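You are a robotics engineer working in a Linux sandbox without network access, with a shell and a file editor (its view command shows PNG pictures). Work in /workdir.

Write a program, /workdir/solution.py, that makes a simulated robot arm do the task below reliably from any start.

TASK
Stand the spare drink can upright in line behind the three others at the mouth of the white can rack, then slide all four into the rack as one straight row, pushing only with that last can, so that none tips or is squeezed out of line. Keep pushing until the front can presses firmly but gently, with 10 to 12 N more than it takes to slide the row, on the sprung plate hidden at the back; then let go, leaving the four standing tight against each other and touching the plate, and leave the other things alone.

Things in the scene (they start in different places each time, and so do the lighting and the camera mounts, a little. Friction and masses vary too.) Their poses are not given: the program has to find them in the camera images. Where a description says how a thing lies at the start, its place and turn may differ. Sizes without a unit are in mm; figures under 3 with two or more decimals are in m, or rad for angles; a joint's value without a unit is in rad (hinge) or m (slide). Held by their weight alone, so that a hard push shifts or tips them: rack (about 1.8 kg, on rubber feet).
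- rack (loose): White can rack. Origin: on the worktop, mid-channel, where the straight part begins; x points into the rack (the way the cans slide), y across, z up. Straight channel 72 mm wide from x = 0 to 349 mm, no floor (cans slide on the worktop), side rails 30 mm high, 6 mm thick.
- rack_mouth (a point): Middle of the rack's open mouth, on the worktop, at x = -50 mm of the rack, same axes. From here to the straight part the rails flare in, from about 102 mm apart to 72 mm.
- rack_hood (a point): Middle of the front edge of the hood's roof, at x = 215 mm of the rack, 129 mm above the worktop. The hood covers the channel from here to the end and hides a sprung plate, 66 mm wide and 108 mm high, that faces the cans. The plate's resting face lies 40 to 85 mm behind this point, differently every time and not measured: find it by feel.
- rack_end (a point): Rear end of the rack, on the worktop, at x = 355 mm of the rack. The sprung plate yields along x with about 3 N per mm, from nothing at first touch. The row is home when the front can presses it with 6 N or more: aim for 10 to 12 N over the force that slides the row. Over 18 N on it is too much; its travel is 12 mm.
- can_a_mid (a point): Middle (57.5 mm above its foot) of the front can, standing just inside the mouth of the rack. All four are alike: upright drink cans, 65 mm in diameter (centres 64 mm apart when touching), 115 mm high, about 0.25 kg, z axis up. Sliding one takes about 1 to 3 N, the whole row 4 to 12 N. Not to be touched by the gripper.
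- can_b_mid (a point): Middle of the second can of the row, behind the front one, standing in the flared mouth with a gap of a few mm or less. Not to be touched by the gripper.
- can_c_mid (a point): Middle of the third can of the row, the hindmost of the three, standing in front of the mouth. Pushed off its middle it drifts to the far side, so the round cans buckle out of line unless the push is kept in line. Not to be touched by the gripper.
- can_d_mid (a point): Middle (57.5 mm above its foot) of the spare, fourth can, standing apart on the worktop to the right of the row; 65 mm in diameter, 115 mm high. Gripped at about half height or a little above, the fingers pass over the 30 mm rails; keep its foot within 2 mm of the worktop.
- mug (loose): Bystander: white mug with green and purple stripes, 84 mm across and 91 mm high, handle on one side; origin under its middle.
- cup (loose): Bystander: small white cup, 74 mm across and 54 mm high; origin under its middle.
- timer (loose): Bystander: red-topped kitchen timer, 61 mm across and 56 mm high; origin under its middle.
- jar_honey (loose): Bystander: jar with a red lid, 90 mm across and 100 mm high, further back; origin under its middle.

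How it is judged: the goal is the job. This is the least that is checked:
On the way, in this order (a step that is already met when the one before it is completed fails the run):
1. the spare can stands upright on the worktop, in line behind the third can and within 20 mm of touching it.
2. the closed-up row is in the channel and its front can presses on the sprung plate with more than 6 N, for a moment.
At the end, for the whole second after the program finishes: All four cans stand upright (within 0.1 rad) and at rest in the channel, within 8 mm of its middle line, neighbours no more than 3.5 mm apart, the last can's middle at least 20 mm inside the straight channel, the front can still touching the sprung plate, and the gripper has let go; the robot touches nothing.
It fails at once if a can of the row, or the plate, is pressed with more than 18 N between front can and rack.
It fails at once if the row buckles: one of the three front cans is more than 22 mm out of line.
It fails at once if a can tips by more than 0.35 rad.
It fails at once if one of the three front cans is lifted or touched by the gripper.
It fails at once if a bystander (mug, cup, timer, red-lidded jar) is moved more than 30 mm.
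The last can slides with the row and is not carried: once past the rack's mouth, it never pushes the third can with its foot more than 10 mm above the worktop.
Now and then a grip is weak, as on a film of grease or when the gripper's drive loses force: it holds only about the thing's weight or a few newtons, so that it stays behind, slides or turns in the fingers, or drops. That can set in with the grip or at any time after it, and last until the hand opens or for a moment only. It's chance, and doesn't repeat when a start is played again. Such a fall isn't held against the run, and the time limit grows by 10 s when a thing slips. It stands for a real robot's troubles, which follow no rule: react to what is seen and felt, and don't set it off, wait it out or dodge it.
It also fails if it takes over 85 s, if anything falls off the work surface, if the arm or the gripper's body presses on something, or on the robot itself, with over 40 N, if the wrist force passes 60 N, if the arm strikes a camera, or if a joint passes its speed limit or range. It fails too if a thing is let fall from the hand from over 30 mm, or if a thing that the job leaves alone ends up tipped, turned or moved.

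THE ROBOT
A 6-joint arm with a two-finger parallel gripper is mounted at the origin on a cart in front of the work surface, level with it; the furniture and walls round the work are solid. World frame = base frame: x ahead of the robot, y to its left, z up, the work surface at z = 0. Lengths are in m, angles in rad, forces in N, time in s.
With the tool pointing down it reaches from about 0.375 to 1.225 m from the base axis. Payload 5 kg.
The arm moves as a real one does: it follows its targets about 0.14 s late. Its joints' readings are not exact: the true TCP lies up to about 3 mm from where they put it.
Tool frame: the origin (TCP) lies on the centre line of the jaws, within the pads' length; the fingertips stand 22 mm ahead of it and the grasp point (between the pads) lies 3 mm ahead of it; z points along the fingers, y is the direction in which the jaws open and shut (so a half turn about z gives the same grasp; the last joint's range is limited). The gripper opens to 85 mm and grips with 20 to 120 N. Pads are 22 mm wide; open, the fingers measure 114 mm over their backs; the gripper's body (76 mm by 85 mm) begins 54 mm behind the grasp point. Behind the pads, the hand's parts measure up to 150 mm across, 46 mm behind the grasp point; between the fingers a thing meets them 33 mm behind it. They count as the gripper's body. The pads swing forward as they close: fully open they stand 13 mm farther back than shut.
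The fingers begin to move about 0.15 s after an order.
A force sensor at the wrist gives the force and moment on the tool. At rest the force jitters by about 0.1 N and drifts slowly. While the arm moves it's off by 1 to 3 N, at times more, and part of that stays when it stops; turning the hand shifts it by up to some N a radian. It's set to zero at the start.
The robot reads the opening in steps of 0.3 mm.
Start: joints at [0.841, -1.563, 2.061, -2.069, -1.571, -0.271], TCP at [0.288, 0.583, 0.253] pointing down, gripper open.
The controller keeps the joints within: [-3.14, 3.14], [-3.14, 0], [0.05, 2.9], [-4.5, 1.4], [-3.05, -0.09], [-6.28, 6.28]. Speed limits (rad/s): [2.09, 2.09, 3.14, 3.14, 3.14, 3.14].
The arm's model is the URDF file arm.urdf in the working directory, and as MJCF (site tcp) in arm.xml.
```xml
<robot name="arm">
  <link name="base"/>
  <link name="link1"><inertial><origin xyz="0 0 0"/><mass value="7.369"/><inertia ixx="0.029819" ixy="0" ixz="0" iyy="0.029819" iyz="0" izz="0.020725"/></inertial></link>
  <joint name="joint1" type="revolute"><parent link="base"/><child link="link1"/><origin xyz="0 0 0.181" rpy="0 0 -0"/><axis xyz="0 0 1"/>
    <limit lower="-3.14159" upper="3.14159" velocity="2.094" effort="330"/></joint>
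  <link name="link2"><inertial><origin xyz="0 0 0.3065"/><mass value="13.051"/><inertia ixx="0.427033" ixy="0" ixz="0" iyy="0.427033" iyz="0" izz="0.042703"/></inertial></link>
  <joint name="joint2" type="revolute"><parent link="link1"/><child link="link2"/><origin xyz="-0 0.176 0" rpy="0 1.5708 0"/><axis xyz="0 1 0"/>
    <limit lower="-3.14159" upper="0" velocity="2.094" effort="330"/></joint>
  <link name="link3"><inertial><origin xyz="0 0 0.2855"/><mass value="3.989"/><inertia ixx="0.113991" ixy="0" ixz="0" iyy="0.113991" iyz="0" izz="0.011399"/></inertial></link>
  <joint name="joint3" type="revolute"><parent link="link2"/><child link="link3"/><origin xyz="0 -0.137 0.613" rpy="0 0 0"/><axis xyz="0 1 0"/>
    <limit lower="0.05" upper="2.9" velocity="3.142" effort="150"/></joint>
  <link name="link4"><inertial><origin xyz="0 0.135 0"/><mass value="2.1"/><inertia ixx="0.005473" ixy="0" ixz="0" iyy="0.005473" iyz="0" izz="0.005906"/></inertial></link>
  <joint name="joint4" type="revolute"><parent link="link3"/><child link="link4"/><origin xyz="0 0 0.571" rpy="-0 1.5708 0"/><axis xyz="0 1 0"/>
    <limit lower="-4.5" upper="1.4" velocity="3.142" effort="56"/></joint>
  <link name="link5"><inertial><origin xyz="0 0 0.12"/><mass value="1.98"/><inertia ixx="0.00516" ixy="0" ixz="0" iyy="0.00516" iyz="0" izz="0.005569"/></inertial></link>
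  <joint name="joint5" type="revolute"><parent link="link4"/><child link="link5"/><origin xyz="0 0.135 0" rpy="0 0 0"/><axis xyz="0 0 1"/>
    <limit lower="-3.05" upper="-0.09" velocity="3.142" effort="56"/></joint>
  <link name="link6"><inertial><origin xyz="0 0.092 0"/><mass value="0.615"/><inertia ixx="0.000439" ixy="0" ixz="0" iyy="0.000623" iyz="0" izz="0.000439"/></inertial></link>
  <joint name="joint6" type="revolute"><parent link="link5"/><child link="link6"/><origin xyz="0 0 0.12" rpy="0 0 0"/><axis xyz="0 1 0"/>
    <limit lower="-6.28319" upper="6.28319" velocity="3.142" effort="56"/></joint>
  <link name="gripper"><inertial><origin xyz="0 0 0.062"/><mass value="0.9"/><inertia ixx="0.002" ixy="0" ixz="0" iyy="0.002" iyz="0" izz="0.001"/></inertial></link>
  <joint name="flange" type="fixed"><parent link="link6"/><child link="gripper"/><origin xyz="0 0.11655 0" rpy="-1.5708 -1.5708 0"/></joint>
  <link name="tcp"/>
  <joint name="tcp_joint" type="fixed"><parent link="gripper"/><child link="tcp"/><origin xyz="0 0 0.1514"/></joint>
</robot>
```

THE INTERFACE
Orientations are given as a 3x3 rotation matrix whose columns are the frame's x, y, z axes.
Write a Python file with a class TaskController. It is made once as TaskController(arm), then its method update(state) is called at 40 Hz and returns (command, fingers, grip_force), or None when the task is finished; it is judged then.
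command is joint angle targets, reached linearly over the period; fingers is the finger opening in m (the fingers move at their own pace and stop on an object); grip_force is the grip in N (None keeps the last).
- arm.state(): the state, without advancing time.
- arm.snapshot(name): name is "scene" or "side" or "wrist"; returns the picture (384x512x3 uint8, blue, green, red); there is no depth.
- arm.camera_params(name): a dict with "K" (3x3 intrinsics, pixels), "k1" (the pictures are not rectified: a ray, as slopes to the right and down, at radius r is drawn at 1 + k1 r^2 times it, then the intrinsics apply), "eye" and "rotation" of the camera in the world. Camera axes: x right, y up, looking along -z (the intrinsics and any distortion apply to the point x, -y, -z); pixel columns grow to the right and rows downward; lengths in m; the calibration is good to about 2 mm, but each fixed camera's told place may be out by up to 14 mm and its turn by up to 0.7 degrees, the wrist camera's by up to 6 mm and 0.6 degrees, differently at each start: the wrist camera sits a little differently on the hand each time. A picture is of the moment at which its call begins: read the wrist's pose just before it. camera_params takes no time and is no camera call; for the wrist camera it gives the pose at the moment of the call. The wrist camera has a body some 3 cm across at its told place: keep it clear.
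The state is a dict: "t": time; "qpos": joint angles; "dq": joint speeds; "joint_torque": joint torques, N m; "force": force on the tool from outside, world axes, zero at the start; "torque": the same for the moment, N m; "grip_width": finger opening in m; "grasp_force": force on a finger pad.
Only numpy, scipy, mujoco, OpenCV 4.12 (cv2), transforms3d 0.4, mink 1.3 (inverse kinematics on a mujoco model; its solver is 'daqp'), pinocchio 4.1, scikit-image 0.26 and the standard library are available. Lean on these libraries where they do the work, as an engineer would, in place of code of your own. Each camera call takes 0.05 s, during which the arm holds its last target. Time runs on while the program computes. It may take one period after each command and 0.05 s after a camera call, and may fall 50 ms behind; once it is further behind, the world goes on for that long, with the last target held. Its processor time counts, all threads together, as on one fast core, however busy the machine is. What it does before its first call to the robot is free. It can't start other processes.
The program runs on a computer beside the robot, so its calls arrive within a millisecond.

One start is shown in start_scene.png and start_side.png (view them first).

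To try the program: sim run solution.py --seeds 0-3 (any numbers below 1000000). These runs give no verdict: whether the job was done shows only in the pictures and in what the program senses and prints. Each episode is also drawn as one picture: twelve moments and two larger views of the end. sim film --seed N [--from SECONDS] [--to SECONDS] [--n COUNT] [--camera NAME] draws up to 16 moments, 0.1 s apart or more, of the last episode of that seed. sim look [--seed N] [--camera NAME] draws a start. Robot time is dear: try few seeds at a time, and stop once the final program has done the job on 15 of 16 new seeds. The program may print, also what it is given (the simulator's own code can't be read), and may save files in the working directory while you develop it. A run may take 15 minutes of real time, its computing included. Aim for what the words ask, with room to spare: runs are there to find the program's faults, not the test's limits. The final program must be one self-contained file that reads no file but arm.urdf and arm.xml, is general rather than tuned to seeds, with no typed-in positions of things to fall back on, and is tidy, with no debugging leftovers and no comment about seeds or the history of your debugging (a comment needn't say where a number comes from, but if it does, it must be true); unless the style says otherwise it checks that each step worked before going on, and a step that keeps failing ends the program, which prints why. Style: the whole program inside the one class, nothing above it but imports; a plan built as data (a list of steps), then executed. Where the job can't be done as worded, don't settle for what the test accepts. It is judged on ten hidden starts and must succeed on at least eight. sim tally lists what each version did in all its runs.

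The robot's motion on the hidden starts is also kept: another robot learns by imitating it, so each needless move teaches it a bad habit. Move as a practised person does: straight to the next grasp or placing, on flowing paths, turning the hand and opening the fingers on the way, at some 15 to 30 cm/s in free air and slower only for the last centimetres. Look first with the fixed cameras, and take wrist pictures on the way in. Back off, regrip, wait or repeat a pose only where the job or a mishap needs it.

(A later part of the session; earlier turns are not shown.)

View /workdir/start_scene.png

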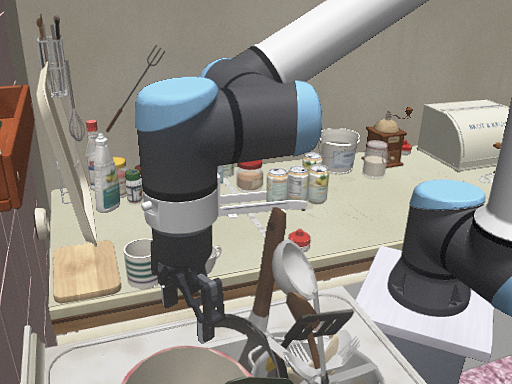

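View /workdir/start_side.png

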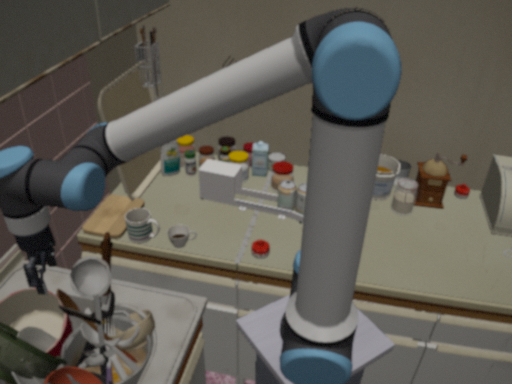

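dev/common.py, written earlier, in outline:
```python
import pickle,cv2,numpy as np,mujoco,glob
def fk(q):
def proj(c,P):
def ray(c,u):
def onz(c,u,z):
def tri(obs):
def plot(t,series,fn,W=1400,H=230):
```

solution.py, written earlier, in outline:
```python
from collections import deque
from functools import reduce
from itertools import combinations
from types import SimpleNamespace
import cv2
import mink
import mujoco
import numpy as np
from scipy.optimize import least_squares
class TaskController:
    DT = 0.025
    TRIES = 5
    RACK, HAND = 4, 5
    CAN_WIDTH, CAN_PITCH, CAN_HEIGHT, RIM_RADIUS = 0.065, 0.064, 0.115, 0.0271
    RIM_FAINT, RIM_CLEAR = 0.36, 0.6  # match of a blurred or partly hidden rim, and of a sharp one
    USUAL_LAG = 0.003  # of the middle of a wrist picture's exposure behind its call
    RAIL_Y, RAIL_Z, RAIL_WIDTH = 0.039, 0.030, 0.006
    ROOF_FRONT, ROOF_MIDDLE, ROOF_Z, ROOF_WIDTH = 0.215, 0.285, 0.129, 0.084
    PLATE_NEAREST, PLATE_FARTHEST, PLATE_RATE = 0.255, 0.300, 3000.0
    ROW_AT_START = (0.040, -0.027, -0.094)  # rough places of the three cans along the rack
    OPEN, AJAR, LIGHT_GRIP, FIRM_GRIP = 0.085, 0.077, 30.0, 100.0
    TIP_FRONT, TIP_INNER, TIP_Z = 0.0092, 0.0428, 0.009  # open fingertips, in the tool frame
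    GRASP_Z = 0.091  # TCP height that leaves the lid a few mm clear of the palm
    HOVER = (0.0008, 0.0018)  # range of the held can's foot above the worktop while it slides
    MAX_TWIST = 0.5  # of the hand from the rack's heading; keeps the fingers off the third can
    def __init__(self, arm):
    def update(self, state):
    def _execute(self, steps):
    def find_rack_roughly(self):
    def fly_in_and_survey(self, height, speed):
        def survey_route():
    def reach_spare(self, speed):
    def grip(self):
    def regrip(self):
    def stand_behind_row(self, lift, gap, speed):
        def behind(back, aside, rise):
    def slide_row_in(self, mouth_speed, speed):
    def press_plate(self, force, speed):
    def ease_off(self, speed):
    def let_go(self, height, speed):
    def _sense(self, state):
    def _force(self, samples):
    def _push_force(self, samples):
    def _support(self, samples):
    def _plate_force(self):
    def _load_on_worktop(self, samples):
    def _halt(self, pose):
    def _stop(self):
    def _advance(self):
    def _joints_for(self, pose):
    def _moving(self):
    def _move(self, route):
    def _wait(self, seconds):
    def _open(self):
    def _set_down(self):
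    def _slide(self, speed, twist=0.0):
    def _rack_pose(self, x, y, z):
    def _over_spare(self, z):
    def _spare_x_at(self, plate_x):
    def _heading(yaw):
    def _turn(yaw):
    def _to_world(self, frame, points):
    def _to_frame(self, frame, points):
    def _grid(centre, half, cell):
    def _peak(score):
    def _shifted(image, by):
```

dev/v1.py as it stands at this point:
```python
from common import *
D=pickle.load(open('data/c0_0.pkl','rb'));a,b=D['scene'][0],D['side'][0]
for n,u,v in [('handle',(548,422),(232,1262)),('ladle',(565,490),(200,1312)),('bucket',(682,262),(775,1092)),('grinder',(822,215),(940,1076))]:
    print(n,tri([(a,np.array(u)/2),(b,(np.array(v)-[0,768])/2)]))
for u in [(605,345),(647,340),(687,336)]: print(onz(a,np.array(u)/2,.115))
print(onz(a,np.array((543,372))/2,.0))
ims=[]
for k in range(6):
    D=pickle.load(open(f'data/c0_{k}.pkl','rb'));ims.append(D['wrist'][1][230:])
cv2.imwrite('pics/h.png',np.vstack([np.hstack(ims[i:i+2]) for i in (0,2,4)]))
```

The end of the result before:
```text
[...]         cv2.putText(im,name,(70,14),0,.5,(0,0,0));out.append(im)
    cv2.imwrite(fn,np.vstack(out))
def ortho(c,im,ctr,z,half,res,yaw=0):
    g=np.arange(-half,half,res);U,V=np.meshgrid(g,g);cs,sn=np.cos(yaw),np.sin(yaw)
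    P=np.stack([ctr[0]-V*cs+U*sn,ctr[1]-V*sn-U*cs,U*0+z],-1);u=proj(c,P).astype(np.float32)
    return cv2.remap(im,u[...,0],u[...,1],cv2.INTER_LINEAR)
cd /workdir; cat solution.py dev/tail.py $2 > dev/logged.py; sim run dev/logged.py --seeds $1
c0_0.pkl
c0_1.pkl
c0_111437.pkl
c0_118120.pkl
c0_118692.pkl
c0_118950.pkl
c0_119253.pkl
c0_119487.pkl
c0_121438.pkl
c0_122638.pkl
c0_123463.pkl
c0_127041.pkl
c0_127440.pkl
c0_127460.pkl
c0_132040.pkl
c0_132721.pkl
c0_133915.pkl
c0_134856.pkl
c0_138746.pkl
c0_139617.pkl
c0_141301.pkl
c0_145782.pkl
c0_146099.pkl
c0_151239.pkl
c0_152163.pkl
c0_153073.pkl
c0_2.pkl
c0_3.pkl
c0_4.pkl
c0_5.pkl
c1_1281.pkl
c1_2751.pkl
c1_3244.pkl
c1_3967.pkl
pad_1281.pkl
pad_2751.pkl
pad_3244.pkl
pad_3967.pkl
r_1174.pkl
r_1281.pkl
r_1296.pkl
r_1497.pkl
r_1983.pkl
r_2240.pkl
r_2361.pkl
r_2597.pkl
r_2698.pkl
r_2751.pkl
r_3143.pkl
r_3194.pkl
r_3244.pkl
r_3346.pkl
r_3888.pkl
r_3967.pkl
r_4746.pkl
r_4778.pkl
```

```bash
cd /workdir/dev && cat > rough.py <<'E'
from common import *
import sys,time,os;os.chdir('/workdir');sys.path.insert(0,'/workdir')
from solution import TaskController as T
from types import SimpleNamespace as NS
def sets():
    S=[]
    for f in sorted(glob.glob('data/c0_*.pkl')):
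        D=pickle.load(open(f,'rb'));S.append((f[5:-4],{n:D[n] for n in('scene','side')},None))
    for f in sorted(glob.glob('data/r_*.pkl')):
        D=pickle.load(open(f,'rb'));P={}
        for n,v in zip(('scene','side'),D['V']):
            P[n]=(dict(K=v['K'],k1=v['k1'],eye=v['eye'],rotation=v['axes']*[1,-1,-1]),v['image'])
        S.append((f[5:-4],P,None if f[7:11] in('1174','3194') else D['rack']))
    return S
st=pickle.load(open('data/c0_0.pkl','rb'))['st']
class Arm:
    def state(s): return st
    def camera_params(s,n): return s.P[n][0]
    def snapshot(s,n): return s.P[n][1]
def ctl(P):
    a=Arm();a.P=P;return T(a)
if __name__=='__main__':
    out=[]
    for name,P,true in sets():
        c=ctl(P);t=time.process_time();g=c.find_rack_roughly()
        try:
            while 1: next(g)
        except StopIteration as e: r=e.value
        t=time.process_time()-t
        err=None if true is None else np.r_[(c._to_world(c.rack,(.285,0))-c._to_world(true,(.285,0)))*1e3,c.rack[2]-true[2]].round(2)
        print(name,c.rack,r,err,getattr(c,'dbg',''),round(t,3))
        v=c._snapshot('side');cell=.004;grid=c._grid((.55,-.1),(.4,.45),cell)
        im=np.clip(c._top_view(v,grid,.122)*200,0,255).astype(np.uint8)
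        f=lambda p:tuple(((np.array(p)-grid[0,0])/cell).round().astype(int).tolist())
        cv2.polylines(im,[np.array([f(c._to_world(c.rack,p)) for p in((.215,.042),(.355,.042),(.355,-.042),(.215,-.042))])],True,(0,0,255))
        for x in c.ROW_AT_START: cv2.circle(im,f(c._to_world(c.rack,(x,0))),7,(0,255,0))
        cv2.putText(im,name,(2,12),0,.4,(0,255,255));out.append(im)
    while len(out)%8: out.append(out[0]*0)
    cv2.imwrite('pics/rough.png',np.vstack([np.hstack(out[i:i+8]) for i in range(0,len(out),8)]))
E
python rough.py
```

View /workdir/pics/rough.png

View /workdir/start_side.png

```text
c0_0 [ 0.375 -0.24   0.583] None None  0.424
c0_1 [ 0.47  -0.19   0.917] None None  0.313
c0_111437 [ 0.405 -0.26   0.917] None None  0.256
c0_118120 [ 0.425 -0.195  0.833] None None  0.261
c0_118692 [ 0.43  -0.285  0.667] None None  0.263
c0_118950 [ 0.42  -0.275  0.75 ] None None  0.263
c0_119253 [ 0.41  -0.26   0.917] None None  0.3
c0_119487 [ 0.45  -0.14   0.833] None None  0.28
c0_121438 [ 0.475 -0.31   0.833] None None  0.288
c0_122638 [ 0.355 -0.285  0.75 ] None None  0.273
c0_123463 [ 0.425 -0.265  0.833] None None  0.279
c0_127041 [ 0.46  -0.16   0.833] None None  0.276
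c0_127440 [ 0.42  -0.26   0.583] None None  0.292
c0_127460 [ 0.44 -0.09  0.75] None None  0.286
c0_132040 [ 0.34  -0.27   0.917] None None  0.278
c0_132721 [ 0.42  -0.165  0.75 ] None None  0.279
c0_133915 [ 0.375 -0.345  0.667] None None  0.289
c0_134856 [ 0.375 -0.18   0.75 ] None None  0.268
c0_138746 [ 0.425 -0.245  0.917] None None  0.273
c0_139617 [ 0.275  0.41  -0.417] None None  0.29
c0_141301 [0.275 0.355 0.75 ] the fixed cameras show no rack with a row of cans None  0.276
c0_145782 [ 0.39  -0.275  0.75 ] None None  0.278
c0_146099 [ 0.445 -0.215  0.917] None None  0.268
c0_151239 [ 0.42  -0.3    0.667] None None  0.256
c0_152163 [ 0.415 -0.175  0.75 ] None None  0.262
c0_153073 [ 0.45  -0.225  0.833] None None  0.255
c0_2 [ 0.445 -0.145  0.75 ] None None  0.267
c0_3 [ 0.44  -0.105  0.583] None None  0.266
c0_4 [ 0.47  -0.235  0.667] None None  0.26
c0_5 [ 0.465 -0.21   0.75 ] None None  0.264
r_1174 [ 0.285  0.39  -0.417] None None  0.279
r_1281 [ 0.47  -0.19   0.917] None [-9.07 24.31 -0.02]  0.286
r_1296 [ 0.43  -0.21   0.667] None [ 23.64 -18.    -0.08]  0.294
r_1497 [ 0.51 -0.2   0.75] None [  6.75 -29.46  -0.03]  0.286
r_1983 [ 0.42  -0.3    0.833] None [-17.71 -23.29   0.04]  0.281
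r_2240 [ 0.47  -0.235  0.667] None [-15.23  -7.66   0.01]  0.271
r_2361 [ 0.465 -0.21   0.75 ] None [-1.85 -9.66  0.03]  0.263
r_2597 [ 0.495 -0.18   0.833] None [ 1.68 10.04  0.01]  0.275
r_2698 [ 0.43  -0.15   0.917] None [-17.07   8.32   0.05]  0.285
r_2751 [ 0.445 -0.145  0.75 ] None [  8.48 -16.72  -0.06]  0.268
r_3143 [ 0.355 -0.265  0.833] None [ -9.85 -16.5    0.01]  0.266
r_3194 [ 0.225  0.37  -0.75 ] None None  0.344
r_3244 [ 0.44  -0.105  0.583] None [-22.92  -9.27  -0.05]  0.257
r_3346 [ 0.485 -0.225  0.667] None [-11.16 -12.06  -0.  ]  0.26
r_3888 [ 0.37  -0.23   0.667] None [-12.07  19.46  -0.06]  0.281
r_3967 [ 0.375 -0.24   0.583] None [-20.05  36.6   -0.08]  0.299
r_4746 [ 0.385 -0.195  0.917] None [-14.61 -11.73   0.01]  0.343
r_4778 [ 0.43  -0.125  0.667] None [-26.06  10.05  -0.03]  0.305
```

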